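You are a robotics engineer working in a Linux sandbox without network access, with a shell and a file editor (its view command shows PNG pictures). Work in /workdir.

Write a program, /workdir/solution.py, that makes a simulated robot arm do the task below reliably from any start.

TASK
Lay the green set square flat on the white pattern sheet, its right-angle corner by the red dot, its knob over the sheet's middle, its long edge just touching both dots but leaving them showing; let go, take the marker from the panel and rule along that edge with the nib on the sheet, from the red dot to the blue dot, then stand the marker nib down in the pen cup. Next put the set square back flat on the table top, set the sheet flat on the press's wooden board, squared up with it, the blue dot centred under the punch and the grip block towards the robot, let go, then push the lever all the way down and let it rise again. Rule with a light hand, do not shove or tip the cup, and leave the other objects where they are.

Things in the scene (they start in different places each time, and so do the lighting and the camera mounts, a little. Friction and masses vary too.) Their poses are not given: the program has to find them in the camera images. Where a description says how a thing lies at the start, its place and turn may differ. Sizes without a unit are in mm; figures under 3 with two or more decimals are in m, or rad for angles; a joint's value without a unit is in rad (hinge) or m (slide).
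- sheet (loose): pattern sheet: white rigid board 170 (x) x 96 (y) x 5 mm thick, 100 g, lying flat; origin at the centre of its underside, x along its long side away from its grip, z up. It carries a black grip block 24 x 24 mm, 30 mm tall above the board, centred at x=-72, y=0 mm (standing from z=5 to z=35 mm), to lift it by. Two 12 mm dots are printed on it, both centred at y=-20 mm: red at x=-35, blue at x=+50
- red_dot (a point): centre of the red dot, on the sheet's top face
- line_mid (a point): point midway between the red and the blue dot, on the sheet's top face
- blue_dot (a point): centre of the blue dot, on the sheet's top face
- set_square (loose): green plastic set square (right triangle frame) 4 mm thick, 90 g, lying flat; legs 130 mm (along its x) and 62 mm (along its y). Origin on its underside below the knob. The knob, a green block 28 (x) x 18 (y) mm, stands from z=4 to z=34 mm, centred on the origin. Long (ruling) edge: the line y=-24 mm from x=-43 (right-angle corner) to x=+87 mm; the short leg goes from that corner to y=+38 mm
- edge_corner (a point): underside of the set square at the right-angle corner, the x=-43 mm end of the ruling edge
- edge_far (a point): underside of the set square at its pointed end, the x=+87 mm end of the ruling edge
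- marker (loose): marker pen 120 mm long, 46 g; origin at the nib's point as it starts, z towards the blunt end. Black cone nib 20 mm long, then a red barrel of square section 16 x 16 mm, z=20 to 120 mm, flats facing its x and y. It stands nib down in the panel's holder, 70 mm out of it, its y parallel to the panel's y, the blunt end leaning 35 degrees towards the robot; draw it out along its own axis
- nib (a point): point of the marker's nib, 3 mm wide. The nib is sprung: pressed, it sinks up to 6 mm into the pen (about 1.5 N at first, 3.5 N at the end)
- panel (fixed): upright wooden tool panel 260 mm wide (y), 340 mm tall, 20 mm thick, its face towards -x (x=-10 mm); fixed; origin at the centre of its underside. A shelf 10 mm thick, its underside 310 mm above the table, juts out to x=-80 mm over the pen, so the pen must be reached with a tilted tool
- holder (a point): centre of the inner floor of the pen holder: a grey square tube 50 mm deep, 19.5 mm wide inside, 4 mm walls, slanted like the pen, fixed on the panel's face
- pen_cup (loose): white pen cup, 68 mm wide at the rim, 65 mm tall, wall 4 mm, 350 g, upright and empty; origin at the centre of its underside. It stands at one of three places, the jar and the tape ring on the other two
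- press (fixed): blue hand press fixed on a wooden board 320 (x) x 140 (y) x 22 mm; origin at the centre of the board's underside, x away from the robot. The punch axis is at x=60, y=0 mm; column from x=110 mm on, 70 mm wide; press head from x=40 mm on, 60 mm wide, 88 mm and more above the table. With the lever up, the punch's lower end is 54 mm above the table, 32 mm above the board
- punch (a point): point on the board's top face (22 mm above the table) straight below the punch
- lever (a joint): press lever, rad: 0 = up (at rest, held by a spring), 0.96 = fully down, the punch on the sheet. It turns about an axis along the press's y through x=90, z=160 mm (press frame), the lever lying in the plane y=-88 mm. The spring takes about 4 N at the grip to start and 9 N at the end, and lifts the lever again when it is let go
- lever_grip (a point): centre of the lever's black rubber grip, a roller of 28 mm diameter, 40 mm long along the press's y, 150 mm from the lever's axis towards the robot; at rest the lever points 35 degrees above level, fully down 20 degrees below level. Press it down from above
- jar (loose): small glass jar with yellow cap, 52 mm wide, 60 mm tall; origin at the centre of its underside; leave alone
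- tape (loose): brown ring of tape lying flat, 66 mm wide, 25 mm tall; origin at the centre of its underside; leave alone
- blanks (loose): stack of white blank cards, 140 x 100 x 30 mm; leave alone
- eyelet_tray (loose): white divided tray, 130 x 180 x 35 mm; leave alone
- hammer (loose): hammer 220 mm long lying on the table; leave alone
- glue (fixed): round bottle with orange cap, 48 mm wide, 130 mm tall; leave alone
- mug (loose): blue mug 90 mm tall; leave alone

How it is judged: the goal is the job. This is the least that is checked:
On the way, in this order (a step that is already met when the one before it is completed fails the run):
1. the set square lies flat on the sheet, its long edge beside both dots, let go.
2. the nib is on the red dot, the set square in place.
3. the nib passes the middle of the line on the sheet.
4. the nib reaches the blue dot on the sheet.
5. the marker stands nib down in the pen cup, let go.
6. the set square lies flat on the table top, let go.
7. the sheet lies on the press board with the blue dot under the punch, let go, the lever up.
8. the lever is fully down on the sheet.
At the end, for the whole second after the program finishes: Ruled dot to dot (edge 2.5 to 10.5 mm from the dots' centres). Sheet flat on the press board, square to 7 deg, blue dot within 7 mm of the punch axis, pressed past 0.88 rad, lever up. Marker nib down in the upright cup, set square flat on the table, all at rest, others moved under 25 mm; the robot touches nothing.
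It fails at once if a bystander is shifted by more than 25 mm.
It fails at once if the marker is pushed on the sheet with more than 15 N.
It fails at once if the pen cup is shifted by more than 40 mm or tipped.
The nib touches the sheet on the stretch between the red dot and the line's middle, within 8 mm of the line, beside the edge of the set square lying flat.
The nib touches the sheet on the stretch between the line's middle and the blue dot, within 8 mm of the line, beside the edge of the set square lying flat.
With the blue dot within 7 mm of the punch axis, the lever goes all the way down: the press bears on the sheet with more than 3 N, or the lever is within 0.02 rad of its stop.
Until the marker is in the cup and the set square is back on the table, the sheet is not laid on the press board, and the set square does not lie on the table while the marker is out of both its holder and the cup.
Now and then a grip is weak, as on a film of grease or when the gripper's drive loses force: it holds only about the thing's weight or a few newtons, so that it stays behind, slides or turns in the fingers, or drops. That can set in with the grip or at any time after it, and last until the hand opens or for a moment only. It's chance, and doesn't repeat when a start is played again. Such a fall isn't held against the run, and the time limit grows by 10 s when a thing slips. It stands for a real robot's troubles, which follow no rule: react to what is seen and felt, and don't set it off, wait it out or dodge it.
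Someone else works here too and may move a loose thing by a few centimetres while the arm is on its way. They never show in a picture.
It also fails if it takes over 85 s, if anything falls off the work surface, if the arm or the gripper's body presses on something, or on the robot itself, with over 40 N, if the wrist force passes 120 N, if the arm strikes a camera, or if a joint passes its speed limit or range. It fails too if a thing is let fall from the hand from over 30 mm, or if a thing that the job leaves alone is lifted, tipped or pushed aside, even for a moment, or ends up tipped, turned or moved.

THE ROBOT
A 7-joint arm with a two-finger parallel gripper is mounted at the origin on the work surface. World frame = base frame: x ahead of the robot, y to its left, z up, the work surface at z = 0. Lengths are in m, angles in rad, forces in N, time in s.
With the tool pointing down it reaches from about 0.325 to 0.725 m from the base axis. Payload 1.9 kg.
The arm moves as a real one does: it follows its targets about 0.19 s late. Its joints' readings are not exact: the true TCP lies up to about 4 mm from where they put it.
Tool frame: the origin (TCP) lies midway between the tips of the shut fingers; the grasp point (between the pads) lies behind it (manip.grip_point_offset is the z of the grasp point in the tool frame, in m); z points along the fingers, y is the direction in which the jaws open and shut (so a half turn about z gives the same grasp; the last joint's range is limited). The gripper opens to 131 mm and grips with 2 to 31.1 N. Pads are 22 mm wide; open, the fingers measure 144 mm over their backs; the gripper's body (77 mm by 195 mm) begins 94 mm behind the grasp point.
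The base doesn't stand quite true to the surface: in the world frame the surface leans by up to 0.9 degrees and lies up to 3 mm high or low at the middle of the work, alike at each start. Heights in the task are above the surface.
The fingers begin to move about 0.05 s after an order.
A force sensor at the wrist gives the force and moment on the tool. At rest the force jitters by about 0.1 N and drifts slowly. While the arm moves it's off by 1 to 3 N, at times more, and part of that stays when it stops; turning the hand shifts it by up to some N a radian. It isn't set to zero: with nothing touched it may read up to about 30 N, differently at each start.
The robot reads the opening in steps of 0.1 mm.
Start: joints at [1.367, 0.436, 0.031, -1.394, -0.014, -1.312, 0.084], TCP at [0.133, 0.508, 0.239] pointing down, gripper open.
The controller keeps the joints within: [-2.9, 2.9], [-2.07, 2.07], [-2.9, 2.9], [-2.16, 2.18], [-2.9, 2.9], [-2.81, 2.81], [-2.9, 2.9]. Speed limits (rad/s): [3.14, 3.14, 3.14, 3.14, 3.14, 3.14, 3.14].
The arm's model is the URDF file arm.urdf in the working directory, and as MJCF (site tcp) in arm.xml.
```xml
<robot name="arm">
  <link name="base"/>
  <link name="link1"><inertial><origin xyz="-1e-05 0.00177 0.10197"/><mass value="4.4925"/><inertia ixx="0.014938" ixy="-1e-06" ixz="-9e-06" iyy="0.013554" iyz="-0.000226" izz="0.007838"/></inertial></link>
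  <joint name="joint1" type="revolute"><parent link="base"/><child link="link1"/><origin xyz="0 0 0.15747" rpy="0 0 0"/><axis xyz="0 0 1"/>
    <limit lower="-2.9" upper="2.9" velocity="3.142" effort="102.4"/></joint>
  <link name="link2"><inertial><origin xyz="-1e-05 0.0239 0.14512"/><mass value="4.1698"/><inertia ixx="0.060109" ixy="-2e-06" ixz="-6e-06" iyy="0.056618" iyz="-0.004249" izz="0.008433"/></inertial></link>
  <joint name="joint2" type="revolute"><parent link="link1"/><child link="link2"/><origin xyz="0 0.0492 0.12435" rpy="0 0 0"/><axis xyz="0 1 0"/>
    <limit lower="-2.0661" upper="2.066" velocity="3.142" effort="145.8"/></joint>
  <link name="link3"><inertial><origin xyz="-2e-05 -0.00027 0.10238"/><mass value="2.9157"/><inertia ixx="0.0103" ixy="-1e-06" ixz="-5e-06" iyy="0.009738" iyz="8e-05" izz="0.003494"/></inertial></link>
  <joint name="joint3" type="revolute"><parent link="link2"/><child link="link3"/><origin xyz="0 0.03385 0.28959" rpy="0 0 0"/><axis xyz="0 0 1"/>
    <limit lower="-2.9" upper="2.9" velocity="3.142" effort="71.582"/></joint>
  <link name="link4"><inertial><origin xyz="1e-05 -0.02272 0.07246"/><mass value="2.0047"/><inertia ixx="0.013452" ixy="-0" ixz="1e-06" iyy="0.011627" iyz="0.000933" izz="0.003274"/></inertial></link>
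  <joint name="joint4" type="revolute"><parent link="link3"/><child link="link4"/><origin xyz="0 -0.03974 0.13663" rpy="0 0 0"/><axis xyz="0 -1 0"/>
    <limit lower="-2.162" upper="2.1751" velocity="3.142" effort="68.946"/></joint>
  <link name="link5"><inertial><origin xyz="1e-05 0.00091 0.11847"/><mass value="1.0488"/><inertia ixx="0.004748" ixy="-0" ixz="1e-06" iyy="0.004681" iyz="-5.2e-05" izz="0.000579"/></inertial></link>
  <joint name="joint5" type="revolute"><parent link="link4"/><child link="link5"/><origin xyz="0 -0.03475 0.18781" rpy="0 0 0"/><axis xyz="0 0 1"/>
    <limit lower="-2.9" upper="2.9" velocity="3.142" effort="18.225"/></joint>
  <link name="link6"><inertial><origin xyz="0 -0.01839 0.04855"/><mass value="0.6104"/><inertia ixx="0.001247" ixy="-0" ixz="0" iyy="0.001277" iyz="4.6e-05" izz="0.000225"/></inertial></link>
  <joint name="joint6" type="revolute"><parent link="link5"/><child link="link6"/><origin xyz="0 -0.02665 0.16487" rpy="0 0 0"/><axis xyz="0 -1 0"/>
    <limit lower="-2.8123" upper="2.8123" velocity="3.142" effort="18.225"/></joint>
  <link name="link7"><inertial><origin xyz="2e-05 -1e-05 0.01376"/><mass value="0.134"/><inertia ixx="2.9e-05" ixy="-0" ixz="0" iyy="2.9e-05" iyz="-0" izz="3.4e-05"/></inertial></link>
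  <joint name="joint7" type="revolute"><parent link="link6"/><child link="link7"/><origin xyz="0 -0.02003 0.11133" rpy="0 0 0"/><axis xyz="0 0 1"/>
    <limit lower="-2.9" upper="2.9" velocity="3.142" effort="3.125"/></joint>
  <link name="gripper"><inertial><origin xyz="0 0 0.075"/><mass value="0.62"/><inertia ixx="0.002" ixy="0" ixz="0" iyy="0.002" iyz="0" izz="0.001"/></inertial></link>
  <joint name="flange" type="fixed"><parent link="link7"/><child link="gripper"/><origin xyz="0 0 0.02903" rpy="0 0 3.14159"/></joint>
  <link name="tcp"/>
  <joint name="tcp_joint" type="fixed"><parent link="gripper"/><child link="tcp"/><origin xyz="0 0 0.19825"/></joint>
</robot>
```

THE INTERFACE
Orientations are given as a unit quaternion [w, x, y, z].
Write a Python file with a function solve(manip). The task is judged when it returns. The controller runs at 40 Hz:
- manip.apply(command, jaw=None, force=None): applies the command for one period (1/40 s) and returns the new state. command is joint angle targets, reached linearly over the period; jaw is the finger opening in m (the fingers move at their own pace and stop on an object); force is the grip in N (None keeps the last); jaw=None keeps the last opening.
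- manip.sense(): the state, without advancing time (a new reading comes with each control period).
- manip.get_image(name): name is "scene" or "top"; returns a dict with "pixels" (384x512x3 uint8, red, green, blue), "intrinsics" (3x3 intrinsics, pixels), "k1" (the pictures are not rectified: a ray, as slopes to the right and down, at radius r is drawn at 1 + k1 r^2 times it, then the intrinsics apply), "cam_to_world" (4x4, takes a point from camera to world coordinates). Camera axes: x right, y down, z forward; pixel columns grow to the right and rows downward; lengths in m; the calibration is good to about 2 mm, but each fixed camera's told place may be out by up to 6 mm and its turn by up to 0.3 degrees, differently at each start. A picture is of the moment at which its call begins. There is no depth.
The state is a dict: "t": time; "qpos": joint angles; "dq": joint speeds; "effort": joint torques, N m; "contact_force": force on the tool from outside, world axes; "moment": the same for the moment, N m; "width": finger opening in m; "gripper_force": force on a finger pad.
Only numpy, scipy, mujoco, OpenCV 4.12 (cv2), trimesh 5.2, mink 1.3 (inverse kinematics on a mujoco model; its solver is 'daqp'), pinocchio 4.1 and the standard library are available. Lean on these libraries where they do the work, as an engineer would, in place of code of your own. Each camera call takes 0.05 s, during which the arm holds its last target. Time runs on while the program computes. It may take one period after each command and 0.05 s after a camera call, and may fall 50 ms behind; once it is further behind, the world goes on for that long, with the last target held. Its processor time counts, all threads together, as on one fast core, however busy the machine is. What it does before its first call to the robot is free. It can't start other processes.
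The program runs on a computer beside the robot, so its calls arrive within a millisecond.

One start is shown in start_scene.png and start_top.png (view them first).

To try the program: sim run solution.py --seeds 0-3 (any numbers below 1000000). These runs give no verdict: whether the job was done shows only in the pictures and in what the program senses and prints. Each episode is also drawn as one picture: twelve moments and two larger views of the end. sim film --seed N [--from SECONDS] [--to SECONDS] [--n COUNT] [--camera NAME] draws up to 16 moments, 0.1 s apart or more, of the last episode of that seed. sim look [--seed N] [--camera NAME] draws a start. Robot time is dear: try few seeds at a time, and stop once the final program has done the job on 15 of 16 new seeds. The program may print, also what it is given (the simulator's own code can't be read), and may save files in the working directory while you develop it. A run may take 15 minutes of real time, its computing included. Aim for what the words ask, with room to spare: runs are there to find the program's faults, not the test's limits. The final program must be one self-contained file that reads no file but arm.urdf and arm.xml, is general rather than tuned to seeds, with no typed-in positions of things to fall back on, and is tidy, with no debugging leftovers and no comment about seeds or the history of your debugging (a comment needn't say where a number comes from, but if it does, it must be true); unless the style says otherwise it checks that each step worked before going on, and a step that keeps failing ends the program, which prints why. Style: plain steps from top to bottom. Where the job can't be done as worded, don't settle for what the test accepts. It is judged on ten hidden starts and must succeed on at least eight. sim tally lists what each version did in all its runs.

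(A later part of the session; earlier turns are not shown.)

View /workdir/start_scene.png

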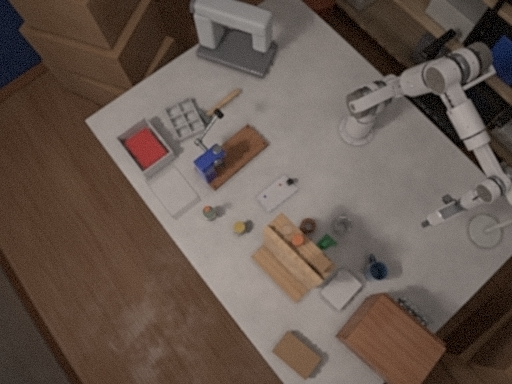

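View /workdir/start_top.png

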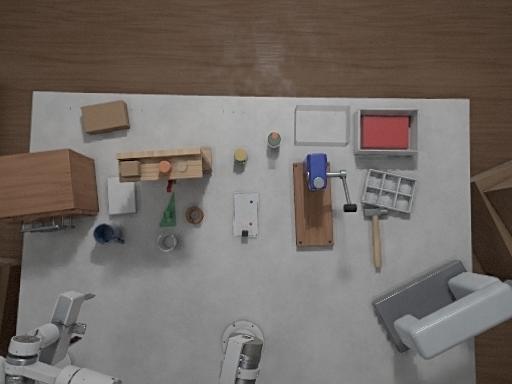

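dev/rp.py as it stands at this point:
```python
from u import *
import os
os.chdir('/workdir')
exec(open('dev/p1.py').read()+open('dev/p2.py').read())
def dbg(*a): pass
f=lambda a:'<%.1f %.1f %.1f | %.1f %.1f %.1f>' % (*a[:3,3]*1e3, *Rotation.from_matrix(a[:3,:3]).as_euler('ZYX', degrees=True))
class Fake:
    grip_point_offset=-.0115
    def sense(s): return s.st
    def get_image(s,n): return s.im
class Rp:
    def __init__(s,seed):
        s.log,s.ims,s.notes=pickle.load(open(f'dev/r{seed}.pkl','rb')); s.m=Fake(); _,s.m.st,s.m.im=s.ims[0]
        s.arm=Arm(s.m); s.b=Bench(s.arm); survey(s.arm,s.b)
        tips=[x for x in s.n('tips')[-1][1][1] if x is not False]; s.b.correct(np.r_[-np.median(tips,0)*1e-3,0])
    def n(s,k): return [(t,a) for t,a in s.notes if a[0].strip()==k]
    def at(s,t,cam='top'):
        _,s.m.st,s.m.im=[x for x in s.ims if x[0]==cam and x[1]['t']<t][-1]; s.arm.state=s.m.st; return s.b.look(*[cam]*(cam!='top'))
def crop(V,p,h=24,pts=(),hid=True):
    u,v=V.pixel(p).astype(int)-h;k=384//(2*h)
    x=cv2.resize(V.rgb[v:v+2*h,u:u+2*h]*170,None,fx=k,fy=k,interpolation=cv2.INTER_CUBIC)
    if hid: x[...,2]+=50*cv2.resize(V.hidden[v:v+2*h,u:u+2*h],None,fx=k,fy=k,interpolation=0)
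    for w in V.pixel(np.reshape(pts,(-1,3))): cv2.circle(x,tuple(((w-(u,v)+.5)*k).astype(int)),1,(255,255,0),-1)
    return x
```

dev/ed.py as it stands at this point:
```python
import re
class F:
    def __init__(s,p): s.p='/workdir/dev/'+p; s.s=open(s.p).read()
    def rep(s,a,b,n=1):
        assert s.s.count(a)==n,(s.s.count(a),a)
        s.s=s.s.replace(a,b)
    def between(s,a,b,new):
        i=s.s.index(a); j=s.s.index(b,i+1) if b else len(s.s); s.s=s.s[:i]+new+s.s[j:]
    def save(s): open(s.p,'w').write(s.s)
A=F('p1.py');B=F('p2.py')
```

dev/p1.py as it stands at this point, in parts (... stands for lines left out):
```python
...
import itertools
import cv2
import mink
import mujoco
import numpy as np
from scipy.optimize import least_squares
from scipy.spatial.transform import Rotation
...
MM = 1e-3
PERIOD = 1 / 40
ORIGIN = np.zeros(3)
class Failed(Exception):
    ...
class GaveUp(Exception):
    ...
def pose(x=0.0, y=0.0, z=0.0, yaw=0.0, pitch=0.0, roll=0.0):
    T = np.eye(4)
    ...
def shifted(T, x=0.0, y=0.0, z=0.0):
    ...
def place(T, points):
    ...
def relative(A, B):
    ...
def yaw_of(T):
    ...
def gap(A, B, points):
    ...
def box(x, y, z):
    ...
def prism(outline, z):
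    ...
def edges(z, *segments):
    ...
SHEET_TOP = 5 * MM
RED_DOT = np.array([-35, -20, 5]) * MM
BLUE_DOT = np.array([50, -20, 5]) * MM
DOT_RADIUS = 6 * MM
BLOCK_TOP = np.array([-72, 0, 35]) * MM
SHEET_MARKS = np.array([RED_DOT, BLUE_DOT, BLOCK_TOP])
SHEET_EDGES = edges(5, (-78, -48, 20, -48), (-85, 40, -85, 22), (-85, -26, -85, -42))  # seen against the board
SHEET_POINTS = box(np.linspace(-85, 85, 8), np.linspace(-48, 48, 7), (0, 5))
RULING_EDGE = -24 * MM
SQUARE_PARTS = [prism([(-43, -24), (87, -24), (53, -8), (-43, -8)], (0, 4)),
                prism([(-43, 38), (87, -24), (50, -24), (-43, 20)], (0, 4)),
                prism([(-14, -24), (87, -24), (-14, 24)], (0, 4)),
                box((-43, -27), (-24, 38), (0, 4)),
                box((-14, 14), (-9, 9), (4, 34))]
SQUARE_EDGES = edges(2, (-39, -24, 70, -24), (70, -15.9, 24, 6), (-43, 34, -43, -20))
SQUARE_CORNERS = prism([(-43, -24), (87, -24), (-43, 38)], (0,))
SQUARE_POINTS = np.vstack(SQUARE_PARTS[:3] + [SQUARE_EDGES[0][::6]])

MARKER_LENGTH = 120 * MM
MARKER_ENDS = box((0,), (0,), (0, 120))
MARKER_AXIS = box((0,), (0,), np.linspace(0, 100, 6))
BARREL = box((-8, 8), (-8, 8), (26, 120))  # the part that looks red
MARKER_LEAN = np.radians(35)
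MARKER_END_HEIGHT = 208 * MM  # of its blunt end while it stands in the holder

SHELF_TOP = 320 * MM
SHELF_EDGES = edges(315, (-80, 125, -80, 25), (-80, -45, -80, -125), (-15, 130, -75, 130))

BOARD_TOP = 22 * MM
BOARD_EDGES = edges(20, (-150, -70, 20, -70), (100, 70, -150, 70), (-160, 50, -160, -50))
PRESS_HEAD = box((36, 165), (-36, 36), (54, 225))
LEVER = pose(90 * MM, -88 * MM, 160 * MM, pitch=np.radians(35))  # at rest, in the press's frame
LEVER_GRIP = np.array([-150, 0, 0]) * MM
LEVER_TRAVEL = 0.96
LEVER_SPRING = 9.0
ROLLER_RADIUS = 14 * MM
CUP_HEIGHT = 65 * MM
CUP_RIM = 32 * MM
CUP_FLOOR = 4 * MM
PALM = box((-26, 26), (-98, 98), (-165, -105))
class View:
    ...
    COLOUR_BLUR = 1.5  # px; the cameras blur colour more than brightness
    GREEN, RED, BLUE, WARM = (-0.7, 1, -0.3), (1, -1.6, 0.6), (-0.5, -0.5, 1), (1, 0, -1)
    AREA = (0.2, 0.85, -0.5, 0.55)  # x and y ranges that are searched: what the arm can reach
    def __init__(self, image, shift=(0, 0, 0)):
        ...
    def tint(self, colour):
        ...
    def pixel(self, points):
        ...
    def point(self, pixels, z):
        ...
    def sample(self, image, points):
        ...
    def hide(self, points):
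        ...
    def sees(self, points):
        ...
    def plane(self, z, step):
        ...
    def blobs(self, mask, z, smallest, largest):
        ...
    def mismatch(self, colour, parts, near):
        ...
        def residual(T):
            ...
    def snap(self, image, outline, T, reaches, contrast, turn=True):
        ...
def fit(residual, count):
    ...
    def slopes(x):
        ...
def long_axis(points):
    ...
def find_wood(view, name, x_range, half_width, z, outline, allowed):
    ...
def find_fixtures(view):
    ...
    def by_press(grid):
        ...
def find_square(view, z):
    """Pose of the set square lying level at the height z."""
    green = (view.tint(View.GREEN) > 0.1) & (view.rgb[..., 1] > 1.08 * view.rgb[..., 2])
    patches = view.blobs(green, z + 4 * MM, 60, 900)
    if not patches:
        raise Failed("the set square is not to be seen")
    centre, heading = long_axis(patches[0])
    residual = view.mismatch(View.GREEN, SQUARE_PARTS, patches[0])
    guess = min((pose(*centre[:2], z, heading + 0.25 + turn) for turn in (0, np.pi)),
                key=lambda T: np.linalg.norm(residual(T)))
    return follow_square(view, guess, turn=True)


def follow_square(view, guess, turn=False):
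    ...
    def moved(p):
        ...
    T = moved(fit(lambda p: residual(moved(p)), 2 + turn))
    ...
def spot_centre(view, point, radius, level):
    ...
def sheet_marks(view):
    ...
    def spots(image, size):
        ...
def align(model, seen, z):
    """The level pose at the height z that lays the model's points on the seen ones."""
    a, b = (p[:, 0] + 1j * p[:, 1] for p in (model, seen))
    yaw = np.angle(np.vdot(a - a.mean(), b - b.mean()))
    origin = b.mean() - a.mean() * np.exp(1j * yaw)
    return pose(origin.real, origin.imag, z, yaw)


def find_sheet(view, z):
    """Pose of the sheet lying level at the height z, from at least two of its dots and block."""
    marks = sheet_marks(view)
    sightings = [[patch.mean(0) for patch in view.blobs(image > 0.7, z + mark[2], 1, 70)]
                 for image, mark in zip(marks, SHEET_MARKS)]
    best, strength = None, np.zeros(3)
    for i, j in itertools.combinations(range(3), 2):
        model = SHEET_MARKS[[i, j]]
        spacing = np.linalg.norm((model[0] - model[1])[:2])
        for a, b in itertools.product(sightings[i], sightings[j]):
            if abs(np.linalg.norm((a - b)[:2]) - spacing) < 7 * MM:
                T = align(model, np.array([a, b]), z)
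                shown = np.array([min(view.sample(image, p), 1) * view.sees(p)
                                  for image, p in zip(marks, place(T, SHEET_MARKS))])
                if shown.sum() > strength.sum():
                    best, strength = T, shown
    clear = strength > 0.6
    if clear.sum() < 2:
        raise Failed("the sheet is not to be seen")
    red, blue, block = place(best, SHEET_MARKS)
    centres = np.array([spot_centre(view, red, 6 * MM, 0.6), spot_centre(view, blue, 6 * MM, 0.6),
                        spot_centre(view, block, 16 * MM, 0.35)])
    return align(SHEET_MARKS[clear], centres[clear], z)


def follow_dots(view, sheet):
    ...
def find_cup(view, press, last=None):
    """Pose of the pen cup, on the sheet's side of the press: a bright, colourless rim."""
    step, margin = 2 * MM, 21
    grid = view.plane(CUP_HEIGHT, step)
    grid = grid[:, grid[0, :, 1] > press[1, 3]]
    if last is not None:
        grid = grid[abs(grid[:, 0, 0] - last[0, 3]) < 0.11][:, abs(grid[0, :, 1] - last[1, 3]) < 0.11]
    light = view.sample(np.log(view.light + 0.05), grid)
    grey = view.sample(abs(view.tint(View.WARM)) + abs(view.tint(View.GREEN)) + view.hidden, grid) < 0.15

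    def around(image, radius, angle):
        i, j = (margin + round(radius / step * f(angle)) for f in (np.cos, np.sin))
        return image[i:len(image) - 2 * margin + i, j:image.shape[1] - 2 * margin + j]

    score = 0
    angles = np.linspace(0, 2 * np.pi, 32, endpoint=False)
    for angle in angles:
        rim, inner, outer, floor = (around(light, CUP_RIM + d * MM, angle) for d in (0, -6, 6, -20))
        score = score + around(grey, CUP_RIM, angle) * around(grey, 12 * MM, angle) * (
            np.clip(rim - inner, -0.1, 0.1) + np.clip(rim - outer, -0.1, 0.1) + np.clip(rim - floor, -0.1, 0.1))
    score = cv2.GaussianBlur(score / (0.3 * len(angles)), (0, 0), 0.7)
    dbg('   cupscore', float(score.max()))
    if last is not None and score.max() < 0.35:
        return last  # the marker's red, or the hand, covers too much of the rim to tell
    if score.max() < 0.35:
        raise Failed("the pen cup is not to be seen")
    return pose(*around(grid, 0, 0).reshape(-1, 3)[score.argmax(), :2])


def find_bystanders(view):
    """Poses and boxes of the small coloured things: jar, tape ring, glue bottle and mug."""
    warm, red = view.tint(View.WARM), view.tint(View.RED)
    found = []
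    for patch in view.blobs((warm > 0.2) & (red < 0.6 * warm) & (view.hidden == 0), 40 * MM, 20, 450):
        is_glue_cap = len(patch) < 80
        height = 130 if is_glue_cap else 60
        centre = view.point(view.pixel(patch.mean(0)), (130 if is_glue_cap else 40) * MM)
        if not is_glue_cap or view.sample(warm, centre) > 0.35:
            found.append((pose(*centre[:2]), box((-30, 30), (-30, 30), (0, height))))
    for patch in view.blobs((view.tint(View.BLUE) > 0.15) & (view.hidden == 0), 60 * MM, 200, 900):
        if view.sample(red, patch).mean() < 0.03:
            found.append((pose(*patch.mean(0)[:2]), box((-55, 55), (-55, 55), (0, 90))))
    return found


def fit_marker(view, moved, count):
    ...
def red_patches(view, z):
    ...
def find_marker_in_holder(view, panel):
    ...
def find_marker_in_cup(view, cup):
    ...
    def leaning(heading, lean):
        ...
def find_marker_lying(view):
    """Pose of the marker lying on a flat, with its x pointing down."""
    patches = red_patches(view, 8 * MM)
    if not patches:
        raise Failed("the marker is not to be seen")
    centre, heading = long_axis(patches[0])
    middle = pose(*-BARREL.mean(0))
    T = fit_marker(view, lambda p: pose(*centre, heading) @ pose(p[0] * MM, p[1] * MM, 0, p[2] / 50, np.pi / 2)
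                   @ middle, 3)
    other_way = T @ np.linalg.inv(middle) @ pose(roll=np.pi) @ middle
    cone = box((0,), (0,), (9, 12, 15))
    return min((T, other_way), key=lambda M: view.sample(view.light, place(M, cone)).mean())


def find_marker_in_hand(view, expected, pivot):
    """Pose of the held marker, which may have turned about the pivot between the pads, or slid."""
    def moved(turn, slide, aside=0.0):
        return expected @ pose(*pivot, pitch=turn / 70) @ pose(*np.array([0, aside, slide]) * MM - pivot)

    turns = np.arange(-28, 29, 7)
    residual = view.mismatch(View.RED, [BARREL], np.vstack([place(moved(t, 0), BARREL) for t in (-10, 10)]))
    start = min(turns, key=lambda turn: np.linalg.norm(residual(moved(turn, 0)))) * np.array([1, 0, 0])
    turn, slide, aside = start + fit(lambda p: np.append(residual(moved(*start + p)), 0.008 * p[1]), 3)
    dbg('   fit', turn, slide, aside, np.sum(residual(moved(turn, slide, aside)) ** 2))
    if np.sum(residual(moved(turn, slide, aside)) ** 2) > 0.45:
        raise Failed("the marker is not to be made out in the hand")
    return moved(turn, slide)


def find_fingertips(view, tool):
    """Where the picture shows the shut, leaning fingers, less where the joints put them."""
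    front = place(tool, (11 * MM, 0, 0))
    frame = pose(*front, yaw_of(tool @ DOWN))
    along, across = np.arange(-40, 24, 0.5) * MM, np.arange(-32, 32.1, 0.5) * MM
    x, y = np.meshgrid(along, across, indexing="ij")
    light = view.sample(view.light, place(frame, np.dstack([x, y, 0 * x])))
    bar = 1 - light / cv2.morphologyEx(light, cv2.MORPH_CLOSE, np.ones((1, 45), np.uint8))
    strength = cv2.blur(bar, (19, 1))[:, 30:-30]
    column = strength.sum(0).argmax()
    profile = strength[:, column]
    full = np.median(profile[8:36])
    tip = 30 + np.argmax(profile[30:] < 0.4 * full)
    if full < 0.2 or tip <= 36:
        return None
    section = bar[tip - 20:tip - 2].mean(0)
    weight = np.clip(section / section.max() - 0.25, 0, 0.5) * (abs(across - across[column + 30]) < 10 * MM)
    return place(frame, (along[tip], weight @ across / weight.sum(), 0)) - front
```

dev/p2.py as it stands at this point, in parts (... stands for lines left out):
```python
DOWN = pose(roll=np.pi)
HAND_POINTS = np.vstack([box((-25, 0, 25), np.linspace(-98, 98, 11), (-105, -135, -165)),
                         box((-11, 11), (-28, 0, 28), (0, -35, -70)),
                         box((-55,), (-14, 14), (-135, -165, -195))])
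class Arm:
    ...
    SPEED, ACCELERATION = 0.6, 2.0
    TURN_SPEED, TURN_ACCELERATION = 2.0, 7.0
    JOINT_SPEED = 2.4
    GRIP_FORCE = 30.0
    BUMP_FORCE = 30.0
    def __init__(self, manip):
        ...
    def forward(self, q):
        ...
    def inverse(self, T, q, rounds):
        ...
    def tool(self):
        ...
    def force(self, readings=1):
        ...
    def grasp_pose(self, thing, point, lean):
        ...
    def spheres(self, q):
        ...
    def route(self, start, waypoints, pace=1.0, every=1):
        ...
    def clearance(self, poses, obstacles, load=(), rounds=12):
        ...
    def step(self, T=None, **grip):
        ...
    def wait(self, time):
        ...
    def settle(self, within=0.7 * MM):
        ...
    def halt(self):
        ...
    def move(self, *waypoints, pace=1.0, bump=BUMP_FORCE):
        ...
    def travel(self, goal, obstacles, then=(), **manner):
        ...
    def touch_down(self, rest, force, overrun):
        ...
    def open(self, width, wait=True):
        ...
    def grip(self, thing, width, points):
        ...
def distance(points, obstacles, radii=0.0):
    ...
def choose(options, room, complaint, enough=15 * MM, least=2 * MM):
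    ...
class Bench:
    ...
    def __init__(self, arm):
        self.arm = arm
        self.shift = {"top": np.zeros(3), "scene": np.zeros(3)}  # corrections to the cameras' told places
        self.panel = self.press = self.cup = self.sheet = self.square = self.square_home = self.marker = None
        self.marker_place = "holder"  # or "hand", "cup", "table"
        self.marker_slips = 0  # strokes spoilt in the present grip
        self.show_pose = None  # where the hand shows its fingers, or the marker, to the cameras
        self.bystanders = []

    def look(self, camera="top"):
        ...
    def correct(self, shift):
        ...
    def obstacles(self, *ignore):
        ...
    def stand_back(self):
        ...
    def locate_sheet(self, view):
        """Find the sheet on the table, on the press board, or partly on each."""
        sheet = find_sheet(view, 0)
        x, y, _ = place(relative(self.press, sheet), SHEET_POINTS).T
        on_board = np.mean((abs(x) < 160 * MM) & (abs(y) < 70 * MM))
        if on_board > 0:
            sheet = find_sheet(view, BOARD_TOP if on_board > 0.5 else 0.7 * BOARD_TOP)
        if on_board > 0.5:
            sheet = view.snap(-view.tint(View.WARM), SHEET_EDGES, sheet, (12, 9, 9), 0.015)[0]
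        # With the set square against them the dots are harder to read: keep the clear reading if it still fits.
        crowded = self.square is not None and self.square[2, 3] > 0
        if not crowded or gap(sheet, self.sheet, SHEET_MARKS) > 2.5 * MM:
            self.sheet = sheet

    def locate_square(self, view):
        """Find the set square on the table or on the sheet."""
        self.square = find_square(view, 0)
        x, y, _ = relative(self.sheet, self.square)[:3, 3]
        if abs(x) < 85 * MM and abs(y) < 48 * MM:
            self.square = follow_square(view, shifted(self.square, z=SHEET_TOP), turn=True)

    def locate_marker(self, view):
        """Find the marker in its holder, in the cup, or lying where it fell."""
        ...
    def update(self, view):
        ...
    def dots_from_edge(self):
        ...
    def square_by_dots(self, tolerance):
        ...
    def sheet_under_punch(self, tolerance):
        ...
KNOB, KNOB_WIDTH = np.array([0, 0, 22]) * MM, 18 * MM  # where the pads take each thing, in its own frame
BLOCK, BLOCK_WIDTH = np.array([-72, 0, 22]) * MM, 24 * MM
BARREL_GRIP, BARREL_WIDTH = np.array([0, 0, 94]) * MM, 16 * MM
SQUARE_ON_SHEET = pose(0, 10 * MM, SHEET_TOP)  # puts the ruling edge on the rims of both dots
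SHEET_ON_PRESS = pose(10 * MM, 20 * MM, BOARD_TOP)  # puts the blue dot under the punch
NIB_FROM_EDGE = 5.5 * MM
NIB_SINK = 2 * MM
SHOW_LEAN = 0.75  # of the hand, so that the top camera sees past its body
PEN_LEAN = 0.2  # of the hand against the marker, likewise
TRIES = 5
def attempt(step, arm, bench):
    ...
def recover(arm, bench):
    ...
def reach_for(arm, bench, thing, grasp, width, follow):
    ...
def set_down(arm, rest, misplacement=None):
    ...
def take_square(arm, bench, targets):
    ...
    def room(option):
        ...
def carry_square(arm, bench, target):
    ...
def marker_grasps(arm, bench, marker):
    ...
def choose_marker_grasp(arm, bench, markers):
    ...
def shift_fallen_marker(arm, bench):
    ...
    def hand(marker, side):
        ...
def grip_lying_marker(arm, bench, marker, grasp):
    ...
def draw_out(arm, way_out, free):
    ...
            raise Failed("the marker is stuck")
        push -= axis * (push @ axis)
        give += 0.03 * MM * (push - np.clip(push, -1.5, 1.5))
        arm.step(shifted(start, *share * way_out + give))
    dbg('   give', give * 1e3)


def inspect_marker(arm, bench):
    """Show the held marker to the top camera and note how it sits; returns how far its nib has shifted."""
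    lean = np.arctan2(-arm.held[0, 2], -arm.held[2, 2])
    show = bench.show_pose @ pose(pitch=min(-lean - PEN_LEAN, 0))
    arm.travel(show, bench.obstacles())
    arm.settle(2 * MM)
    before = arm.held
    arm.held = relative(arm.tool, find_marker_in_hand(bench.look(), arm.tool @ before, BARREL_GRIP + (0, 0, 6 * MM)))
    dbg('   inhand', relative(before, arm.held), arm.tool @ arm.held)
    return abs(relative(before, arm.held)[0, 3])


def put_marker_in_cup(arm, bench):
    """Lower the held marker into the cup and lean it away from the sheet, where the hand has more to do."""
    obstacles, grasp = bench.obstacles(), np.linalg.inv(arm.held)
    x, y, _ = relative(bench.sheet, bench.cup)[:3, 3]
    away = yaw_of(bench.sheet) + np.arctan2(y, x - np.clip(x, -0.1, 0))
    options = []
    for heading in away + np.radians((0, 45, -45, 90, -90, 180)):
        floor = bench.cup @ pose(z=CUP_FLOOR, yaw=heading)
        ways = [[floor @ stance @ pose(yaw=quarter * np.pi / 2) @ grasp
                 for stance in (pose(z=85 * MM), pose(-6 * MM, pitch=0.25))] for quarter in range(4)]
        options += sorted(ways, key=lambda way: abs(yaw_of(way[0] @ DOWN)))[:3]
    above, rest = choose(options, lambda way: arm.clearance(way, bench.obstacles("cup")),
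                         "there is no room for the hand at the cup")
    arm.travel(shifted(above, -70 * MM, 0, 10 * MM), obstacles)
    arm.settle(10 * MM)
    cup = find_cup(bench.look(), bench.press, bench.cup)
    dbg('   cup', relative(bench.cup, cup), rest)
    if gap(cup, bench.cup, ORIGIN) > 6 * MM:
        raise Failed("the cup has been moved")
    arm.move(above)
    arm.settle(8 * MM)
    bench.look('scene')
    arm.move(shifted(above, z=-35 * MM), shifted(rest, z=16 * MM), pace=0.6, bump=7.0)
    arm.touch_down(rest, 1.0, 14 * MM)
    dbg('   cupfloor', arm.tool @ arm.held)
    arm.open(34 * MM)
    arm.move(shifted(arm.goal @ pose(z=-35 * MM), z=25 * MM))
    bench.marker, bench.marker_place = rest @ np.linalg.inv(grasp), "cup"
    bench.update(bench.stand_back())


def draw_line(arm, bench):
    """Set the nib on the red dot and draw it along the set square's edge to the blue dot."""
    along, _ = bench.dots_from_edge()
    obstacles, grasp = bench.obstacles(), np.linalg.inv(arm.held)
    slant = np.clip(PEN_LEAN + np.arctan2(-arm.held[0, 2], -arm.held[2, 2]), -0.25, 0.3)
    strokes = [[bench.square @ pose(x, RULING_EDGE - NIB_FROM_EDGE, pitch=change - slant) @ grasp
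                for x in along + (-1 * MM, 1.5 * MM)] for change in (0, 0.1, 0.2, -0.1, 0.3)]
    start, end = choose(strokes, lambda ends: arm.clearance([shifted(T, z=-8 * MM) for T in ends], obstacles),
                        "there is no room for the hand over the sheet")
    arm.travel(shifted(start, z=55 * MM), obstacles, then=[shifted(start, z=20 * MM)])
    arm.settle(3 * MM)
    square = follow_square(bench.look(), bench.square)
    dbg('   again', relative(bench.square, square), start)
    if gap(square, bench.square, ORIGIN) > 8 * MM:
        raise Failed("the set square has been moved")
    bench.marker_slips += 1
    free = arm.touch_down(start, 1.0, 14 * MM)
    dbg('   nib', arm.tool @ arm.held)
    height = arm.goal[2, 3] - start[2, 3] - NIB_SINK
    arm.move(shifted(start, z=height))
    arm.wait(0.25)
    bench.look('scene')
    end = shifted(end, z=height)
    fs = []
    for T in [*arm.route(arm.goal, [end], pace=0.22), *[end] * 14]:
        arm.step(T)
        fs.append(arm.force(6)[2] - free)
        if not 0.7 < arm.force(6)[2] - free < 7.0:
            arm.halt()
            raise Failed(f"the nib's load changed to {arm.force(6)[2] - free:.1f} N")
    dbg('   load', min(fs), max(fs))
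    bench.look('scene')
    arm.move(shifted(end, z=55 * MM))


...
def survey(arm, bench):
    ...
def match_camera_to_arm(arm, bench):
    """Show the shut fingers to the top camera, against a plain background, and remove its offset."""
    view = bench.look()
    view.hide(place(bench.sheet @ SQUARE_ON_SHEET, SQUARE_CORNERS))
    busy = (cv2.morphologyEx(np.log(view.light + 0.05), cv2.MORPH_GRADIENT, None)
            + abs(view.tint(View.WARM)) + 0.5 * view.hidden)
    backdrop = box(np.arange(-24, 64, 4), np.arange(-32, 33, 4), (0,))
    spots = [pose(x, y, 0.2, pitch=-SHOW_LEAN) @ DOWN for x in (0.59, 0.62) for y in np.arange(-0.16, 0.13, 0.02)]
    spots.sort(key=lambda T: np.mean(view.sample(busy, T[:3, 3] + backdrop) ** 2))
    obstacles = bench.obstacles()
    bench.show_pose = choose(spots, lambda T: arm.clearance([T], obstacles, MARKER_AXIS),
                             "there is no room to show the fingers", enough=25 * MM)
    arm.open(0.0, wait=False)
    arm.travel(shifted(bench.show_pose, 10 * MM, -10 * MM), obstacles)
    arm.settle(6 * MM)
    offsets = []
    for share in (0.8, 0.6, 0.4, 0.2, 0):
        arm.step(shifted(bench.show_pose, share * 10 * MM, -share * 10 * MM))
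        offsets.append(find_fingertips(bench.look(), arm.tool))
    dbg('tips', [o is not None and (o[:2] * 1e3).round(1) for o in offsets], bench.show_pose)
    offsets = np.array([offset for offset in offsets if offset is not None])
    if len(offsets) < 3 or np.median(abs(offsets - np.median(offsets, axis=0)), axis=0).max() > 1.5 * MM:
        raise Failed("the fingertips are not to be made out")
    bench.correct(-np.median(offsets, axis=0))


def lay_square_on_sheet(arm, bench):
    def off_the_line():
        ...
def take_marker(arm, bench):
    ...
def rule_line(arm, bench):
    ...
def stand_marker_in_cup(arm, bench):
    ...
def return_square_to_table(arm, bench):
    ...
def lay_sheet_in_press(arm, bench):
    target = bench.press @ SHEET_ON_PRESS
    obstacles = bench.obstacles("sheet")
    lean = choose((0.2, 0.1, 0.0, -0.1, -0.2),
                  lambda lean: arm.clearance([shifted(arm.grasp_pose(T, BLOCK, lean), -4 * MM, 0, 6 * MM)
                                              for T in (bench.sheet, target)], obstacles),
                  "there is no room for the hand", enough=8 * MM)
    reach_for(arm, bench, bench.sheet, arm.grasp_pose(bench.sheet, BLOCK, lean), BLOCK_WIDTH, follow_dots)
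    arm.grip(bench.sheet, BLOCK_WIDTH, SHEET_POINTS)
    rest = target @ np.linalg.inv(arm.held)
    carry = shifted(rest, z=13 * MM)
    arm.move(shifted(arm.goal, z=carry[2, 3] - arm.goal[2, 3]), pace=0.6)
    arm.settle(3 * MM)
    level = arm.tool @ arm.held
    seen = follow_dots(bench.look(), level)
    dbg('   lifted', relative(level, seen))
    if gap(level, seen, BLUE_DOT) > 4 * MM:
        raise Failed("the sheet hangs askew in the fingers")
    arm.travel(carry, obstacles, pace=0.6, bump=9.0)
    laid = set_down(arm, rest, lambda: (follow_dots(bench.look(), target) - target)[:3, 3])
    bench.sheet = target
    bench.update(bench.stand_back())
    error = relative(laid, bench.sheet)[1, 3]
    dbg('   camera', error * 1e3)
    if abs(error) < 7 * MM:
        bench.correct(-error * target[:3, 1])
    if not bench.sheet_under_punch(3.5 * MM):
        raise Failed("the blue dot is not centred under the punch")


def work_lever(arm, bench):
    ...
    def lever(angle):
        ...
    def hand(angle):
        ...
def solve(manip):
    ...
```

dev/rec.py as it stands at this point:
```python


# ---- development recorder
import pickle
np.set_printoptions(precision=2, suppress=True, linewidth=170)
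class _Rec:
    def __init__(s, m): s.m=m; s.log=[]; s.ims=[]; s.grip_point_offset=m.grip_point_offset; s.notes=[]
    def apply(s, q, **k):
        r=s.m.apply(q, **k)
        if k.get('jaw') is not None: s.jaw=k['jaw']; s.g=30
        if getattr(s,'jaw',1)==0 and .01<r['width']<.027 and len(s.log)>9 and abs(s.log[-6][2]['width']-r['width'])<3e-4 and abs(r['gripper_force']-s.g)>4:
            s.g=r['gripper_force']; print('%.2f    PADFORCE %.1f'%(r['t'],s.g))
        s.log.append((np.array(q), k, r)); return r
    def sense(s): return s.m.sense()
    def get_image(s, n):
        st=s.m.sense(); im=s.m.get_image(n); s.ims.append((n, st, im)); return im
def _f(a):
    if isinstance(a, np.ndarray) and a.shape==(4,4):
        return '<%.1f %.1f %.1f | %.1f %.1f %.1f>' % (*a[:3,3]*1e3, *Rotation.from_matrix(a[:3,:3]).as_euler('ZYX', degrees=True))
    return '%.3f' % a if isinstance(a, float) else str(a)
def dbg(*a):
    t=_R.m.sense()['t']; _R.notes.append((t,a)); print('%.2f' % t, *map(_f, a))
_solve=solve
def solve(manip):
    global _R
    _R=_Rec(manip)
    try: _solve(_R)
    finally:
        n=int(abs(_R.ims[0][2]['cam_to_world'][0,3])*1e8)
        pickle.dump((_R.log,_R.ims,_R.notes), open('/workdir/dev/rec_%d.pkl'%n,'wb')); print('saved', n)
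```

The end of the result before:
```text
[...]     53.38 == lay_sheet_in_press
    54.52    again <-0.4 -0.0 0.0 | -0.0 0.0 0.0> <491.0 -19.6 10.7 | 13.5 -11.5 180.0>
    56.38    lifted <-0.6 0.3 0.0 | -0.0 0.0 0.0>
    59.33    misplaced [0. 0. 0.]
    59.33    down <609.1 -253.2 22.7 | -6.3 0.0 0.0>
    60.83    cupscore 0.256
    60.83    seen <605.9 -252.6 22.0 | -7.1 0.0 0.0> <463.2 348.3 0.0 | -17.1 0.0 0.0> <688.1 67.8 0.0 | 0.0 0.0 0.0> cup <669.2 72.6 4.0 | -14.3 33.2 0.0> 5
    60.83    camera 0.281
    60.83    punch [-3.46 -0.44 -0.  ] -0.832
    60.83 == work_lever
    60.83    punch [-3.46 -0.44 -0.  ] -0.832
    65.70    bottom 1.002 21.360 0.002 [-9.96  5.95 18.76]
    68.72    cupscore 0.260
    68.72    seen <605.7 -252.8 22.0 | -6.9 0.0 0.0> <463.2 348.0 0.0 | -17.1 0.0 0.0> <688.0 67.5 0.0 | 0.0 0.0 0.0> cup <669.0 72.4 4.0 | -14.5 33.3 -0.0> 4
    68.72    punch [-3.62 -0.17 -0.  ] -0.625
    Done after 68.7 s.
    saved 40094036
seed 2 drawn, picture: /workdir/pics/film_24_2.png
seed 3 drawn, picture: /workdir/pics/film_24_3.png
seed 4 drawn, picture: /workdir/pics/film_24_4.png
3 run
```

```bash
cd /workdir/dev; python3 -c "
from rp import *
o=[]
for sd in (2,3,4):
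    r=Rp(sd)
    held=relative(r.arm.grasp_pose(np.eye(4),BARREL_GRIP,.2),np.eye(4))
    t,a=r.n('inhand')[0]
    V=r.at(t);T=r.arm.tool;o.append(crop(V,place(T,(0,0,.01)),16,place(T@held,np.vstack([BARREL,ORIGIN]))))
    V.rgb=np.repeat(V.tint(V.RED)[...,None],3,2)*3;o.append(crop(V,place(T,(0,0,.01)),16))
    t,a=r.n('load')[0];V=r.at(t-.1,'scene');o.append(crop(V,r.n('nib')[0][1][1][:3,3],16,hid=0))
    t,a=[x for x in r.n('seen') if x[0]>r.n('cupfloor')[0][0]][0];V=r.at(t);o.append(crop(V,place(r.b.cup,(0,0,.06)),24))
    if r.n('punch'):
        t,a=r.n('seen')[-1];V=r.at(t);o.append(crop(V,place(a[1],(-.02,0,0)),32,np.vstack([place(a[1],SHEET_EDGES[0]),place(a[1],SHEET_MARKS)])))
    else: o.append(o[-1]*0)
save('a.png',grid(o,5))
"
```

View /workdir/dev/a.png

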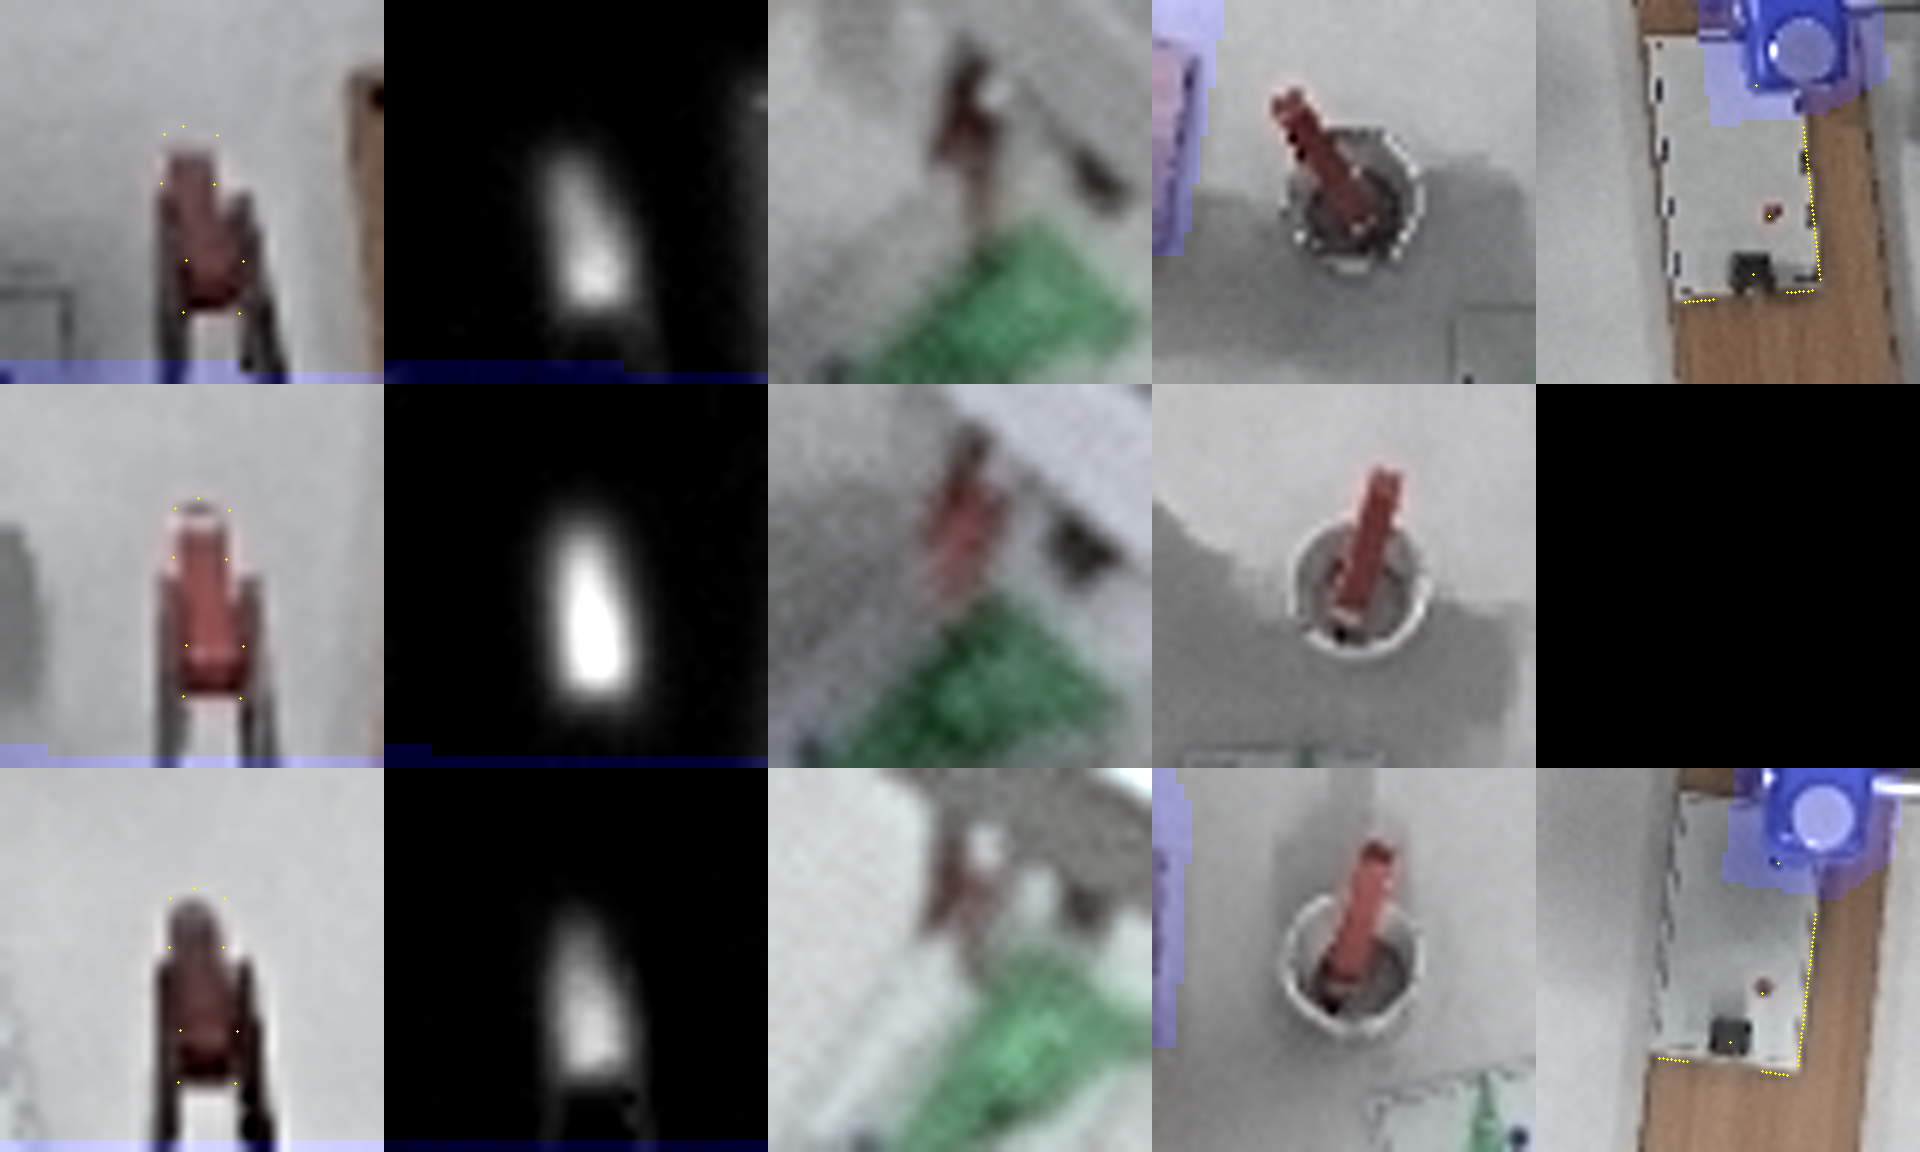

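```bash
cd /workdir/dev; python3 - <<'E'
from ed import *
A.rep("MARKER_END_HEIGHT = 208","MARKER_END_HEIGHT = 210")
A.between("def find_marker_in_hand","def find_fingertips",'''def find_marker_in_hand(view, expected, pivot):
    """Pose of the held marker from the two ends of its barrel; it may have turned about the pivot, or slid."""
    low, high = view.point(view.pixel(place(expected, MARKER_ENDS)), place(expected, pivot)[2])
    frame = pose(*(low + high) / 2, np.arctan2(*(low - high)[1::-1]))
    along, across = np.arange(-65, 65, 0.5) * MM, np.arange(-9, 9.1, 1) * MM
    x, y = np.meshgrid(along, across, indexing="ij")
    strip = place(frame, np.dstack([x, y, 0 * x]))
    red = view.sample(view.tint(View.RED) * (1 - view.hidden), strip)
    peak, column = np.unravel_index(red.argmax(), red.shape)
    middle = abs(across - across[column]) < 3.5 * MM
    faint = np.flatnonzero(red[:, column] < 0.3 * red.max())
    if red.max() < 0.12 or not (faint[:1] < peak).any() or not (faint[-1:] > peak).any():
        raise Failed("the marker is not to be made out in the hand")
    rise = np.gradient(view.sample(view.light, strip)[:, middle].mean(1))
    ends = [along[np.argmax(side * rise * (abs(along - along[rough]) < 6 * MM))]
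            for side, rough in ((-1, faint[faint < peak][-1]), (1, faint[faint > peak][0]))]

    def moved(p):
        return expected @ pose(*pivot, pitch=p[0] / 70) @ pose(*np.array([p[1], 0, p[2]]) * MM - pivot)

    def misses(p):
        outline = place(np.linalg.inv(frame), view.point(view.pixel(place(moved(p), BARREL)), frame[2, 3]))[:, 0]
        return (np.array([outline.min(), outline.max()]) - ends) / MM

    dbg('   ends', misses(ORIGIN), float(red.max()))
    if abs(misses(ORIGIN)).max() < 3:
        return expected
    likely = np.array([12.0, 3.0, 7.0])  # turn, sideways shift and slide
    return moved(fit(lambda p: np.append(misses(p), p / likely), 3))


''')
A.rep('''    grey = view.sample(abs(view.tint(View.WARM)) + abs(view.tint(View.GREEN)) + view.hidden, grid) < 0.15
''','''    warm, red = view.tint(View.WARM), view.tint(View.RED)
    coloured = (abs(warm) + abs(view.tint(View.GREEN))) * ((warm < 0) | (red < 0.7 * warm))  # the marker may be in it
    grey = view.sample(coloured + view.hidden, grid) < 0.15
''')
A.rep("score.max() < 0.35","score.max() < 0.42",2);A.rep("# the marker's red, or the hand, covers too much of the rim to tell","# too much of the rim is covered to tell")
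A.rep('''    centre, heading = long_axis(patches[0])
    middle =''','''    centre, heading = long_axis(patches[0])
    if not 85 * MM < np.ptp(patches[0] @ (np.cos(heading), np.sin(heading), 0)) < 110 * MM:
        raise Failed("the marker does not lie flat and in full view")
    middle =''')
A.rep('''def find_sheet(view, z):
    """Pose of the sheet lying level at the height z, from at least two of its dots and block."""''','''def find_sheet(view, z, crowded=False):
    """Pose of the sheet lying level at the height z, from at least two of its dots and block.

    When the set square crowds the dots, only the blue one is dark enough to be told from it.
    """''')
A.rep("spot_centre(view, red, 6 * MM, 0.6), spot_centre(view, blue, 6 * MM, 0.6),","spot_centre(view, red, DOT_RADIUS, 0.6),\n                        spot_centre(view, blue, DOT_RADIUS, 0.15 if crowded else 0.6),")
A.rep("    red, blue, block = place","    clear[0] &= not (crowded and clear.all())\n    red, blue, block = place")
B.between("        sheet = find_sheet(view, 0)","    def locate_square",'''        crowded = self.square is not None and self.square[2, 3] > 0
        sheet = find_sheet(view, 0, crowded)
        x, y, _ = place(relative(self.press, sheet), SHEET_POINTS).T
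        on_board = np.mean((abs(x) < 160 * MM) & (abs(y) < 68 * MM))
        if on_board > 0:
            sheet = find_sheet(view, BOARD_TOP if on_board > 0.5 else 0.7 * BOARD_TOP)
        if on_board > 0.5:
            sheet = follow_dots(view, view.snap(-view.tint(View.WARM), SHEET_EDGES, sheet, (12, 9, 9), 0.015)[0])
        # A reading from before the set square crowded the dots is the better one, as long as it still fits.
        if not crowded or gap(sheet, self.sheet, SHEET_MARKS) > 3.5 * MM:
            self.sheet = sheet

''')
B.rep('''    height = arm.goal[2, 3] - start[2, 3] - NIB_SINK
''','''    surplus = arm.goal[2, 3] - start[2, 3]
    if abs(surplus) > 5 * MM:
        # The picture fixed only the line of sight to the nib; the touch tells where on that line it is.
        sight = arm.goal[:3, :3] @ bench.nib_sight
        error = -surplus * sight / sight[2]
        arm.held = relative(arm.goal, shifted(arm.goal @ arm.held, *error))
        start, end = shifted(start, *-error), shifted(end, *-error)
        arm.move(shifted(arm.goal, z=7 * MM), shifted(start, z=7 * MM), pace=0.6)
        free = arm.touch_down(start, 1.0, 5 * MM)
        dbg('   nib', arm.tool @ arm.held)
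    height = arm.goal[2, 3] - start[2, 3] - NIB_SINK
''')
B.between("def inspect_marker","def put_marker_in_cup",'''def pen_lean(arm):
    """How far the hand leans back from the held marker's axis."""
    return np.arctan2(arm.held[0, 2], -arm.held[2, 2])


def inspect_marker(arm, bench):
    """Show the held marker to the top camera and note how it sits in the fingers."""
    arm.travel(bench.show_pose @ pose(pitch=min(pen_lean(arm) - PEN_LEAN, 0)), bench.obstacles())
    arm.settle(2 * MM)
    before = arm.held
    tool, view = arm.tool, bench.look()
    arm.held = relative(tool, find_marker_in_hand(view, tool @ arm.held, BARREL_GRIP + (0, 0, 6 * MM)))
    bench.nib_sight = (arm.held[:3, 3] - relative(tool, view.camera)[:3, 3]) * (1, 0, 1)
    dbg('   inhand', relative(before, arm.held), arm.tool @ arm.held)


''')
B.rep("PEN_LEAN + np.arctan2(-arm.held[0, 2], -arm.held[2, 2])","PEN_LEAN - pen_lean(arm)")
B.rep("        self.bystanders = []\n","        self.nib_sight = None  # direction, in the tool frame, in which the camera saw the nib\n        self.bystanders = []\n")
B.rep(", lambda: (follow_dots(bench.look(), target) - target)[:3, 3])",")")
B.rep("    bench.correct(-np.median(offsets, axis=0))\n","    bench.correct(-np.median(offsets, axis=0))\n    bench.locate_square(bench.look())\n")
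A.save();B.save()
E
sed -i 's/^import pickle/import pickle, warnings; warnings.simplefilter("ignore", UserWarning)/' rec.py
python3 -c "
import rp
from rp import *
rp.dbg=lambda *a: print('     ',*a) if a[0].strip() in('ends',) else (S.append(round(a[1],2)) if 'cupscore' in a[0] else 0)
for sd in (2,3,4):
    S=[];r=Rp(sd); sh=r.b.sheet
    held=relative(r.arm.grasp_pose(np.eye(4),BARREL_GRIP,.2),np.eye(4))
    for t,a in r.n('inhand'):
        V=r.at(t);T=r.arm.tool@held; print(f(relative(T,find_marker_in_hand(V,T,BARREL_GRIP+(0,0,.006)))))
    for t,a in r.n('seen')[1:]:
        V=r.at(t); c=find_cup(V,r.b.press,r.b.cup)
        if a[1][2,3]==0: print('%.1f'%t,a[2][2,3]>0,((place(relative(sh,find_sheet(V,0,a[2][2,3]>0)),SHEET_MARKS)-SHEET_MARKS)[:2,:2].ravel()*1e3).round(1),f(relative(r.b.cup,c)),S[-1])
        else: r.b.locate_sheet(V); print(f(relative(r.b.press@SHEET_ON_PRESS,r.b.sheet)))
"
```

```text
         ends [-1.7019  6.2838] 0.44670459628105164
<-9.9 -0.0 0.3 | 0.0 5.7 0.0>
         ends [-1.8239  3.5886] 0.4573086202144623
<-6.3 -0.0 -0.7 | -0.0 3.8 0.0>
6.7 False [0.5 0.6 0.5 0.1] <-0.5 -0.3 0.0 | 0.0 0.0 0.0> 0.58
15.8 True [0.6 1.1 0.6 1.2] <-0.5 -0.3 0.0 | 0.0 0.0 0.0> 0.55
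34.4 True [0.5 0.9 0.5 0.8] <1.5 -0.3 0.0 | 0.0 0.0 0.0> 0.5
42.3 False [0.9 0.6 0.9 0.2] <1.5 -0.3 0.0 | 0.0 0.0 0.0> 0.49
<0.6 -0.8 0.0 | -0.7 0.0 0.0>
<0.5 -0.6 0.0 | -0.4 0.0 0.0>
         ends [-0.9979  7.0125] 0.5861518979072571
<-10.4 -0.0 1.2 | -0.0 5.8 -0.0>
         ends [-0.1945  5.359 ] 0.5657300353050232
<-7.6 -0.0 1.3 | -0.0 4.1 0.0>
6.5 False [-0.1  0.  -0.1  0.1] <1.5 0.3 0.0 | 0.0 0.0 0.0> 0.84
11.1 False [-0.   0.  -0.   0.1] <1.5 0.3 0.0 | 0.0 0.0 0.0> 0.84
19.9 True [ 0.1 -0.5  0.1 -0.2] <1.5 0.3 0.0 | 0.0 0.0 0.0> 0.83
39.4 True [ 0.2 -0.5  0.2 -0.1] <1.5 0.3 0.0 | 0.0 0.0 0.0> 0.7
40.3 True [ 0.1 -0.4  0.1 -0.1] <1.5 -1.7 0.0 | 0.0 0.0 0.0> 0.68
43.3 True [ 0.2 -0.5  0.2 -0.2] <0.0 0.0 0.0 | 0.0 0.0 0.0> 0.26
45.3 True [ 0.1 -0.4  0.1 -0.1] <0.0 0.0 0.0 | 0.0 0.0 0.0> 0.29
         ends [0.7582 6.5297] 0.42672139406204224
<-8.4 -0.0 2.6 | 0.0 4.3 -0.0>
         ends [0.0741 6.3581] 0.41272449493408203
<-8.7 -0.0 1.9 | 0.0 4.6 -0.0>
13.7 True [ 0.7 -0.4  0.7  0.3] <0.5 -1.2 0.0 | 0.0 0.0 0.0> 0.77
14.6 True [ 0.7 -0.4  0.7  0.2] <0.5 -1.2 0.0 | 0.0 0.0 0.0> 0.71
19.1 True [ 0.8 -0.3  0.8  0.4] <0.5 -1.2 0.0 | 0.0 0.0 0.0> 0.75
26.5 True [ 0.8 -0.3  0.8 -0.1] <0.5 -1.2 0.0 | 0.0 0.0 0.0> 0.77
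45.2 True [ 0.9 -0.3  0.9 -0.2] <0.5 -1.2 0.0 | 0.0 0.0 0.0> 0.79
53.4 False [ 0.3 -0.2  0.3 -0.1] <0.5 -1.2 0.0 | 0.0 0.0 0.0> 0.76
<-0.3 2.1 -0.0 | -0.8 0.0 0.0>
<-0.4 2.1 -0.0 | -0.6 0.0 0.0>
```

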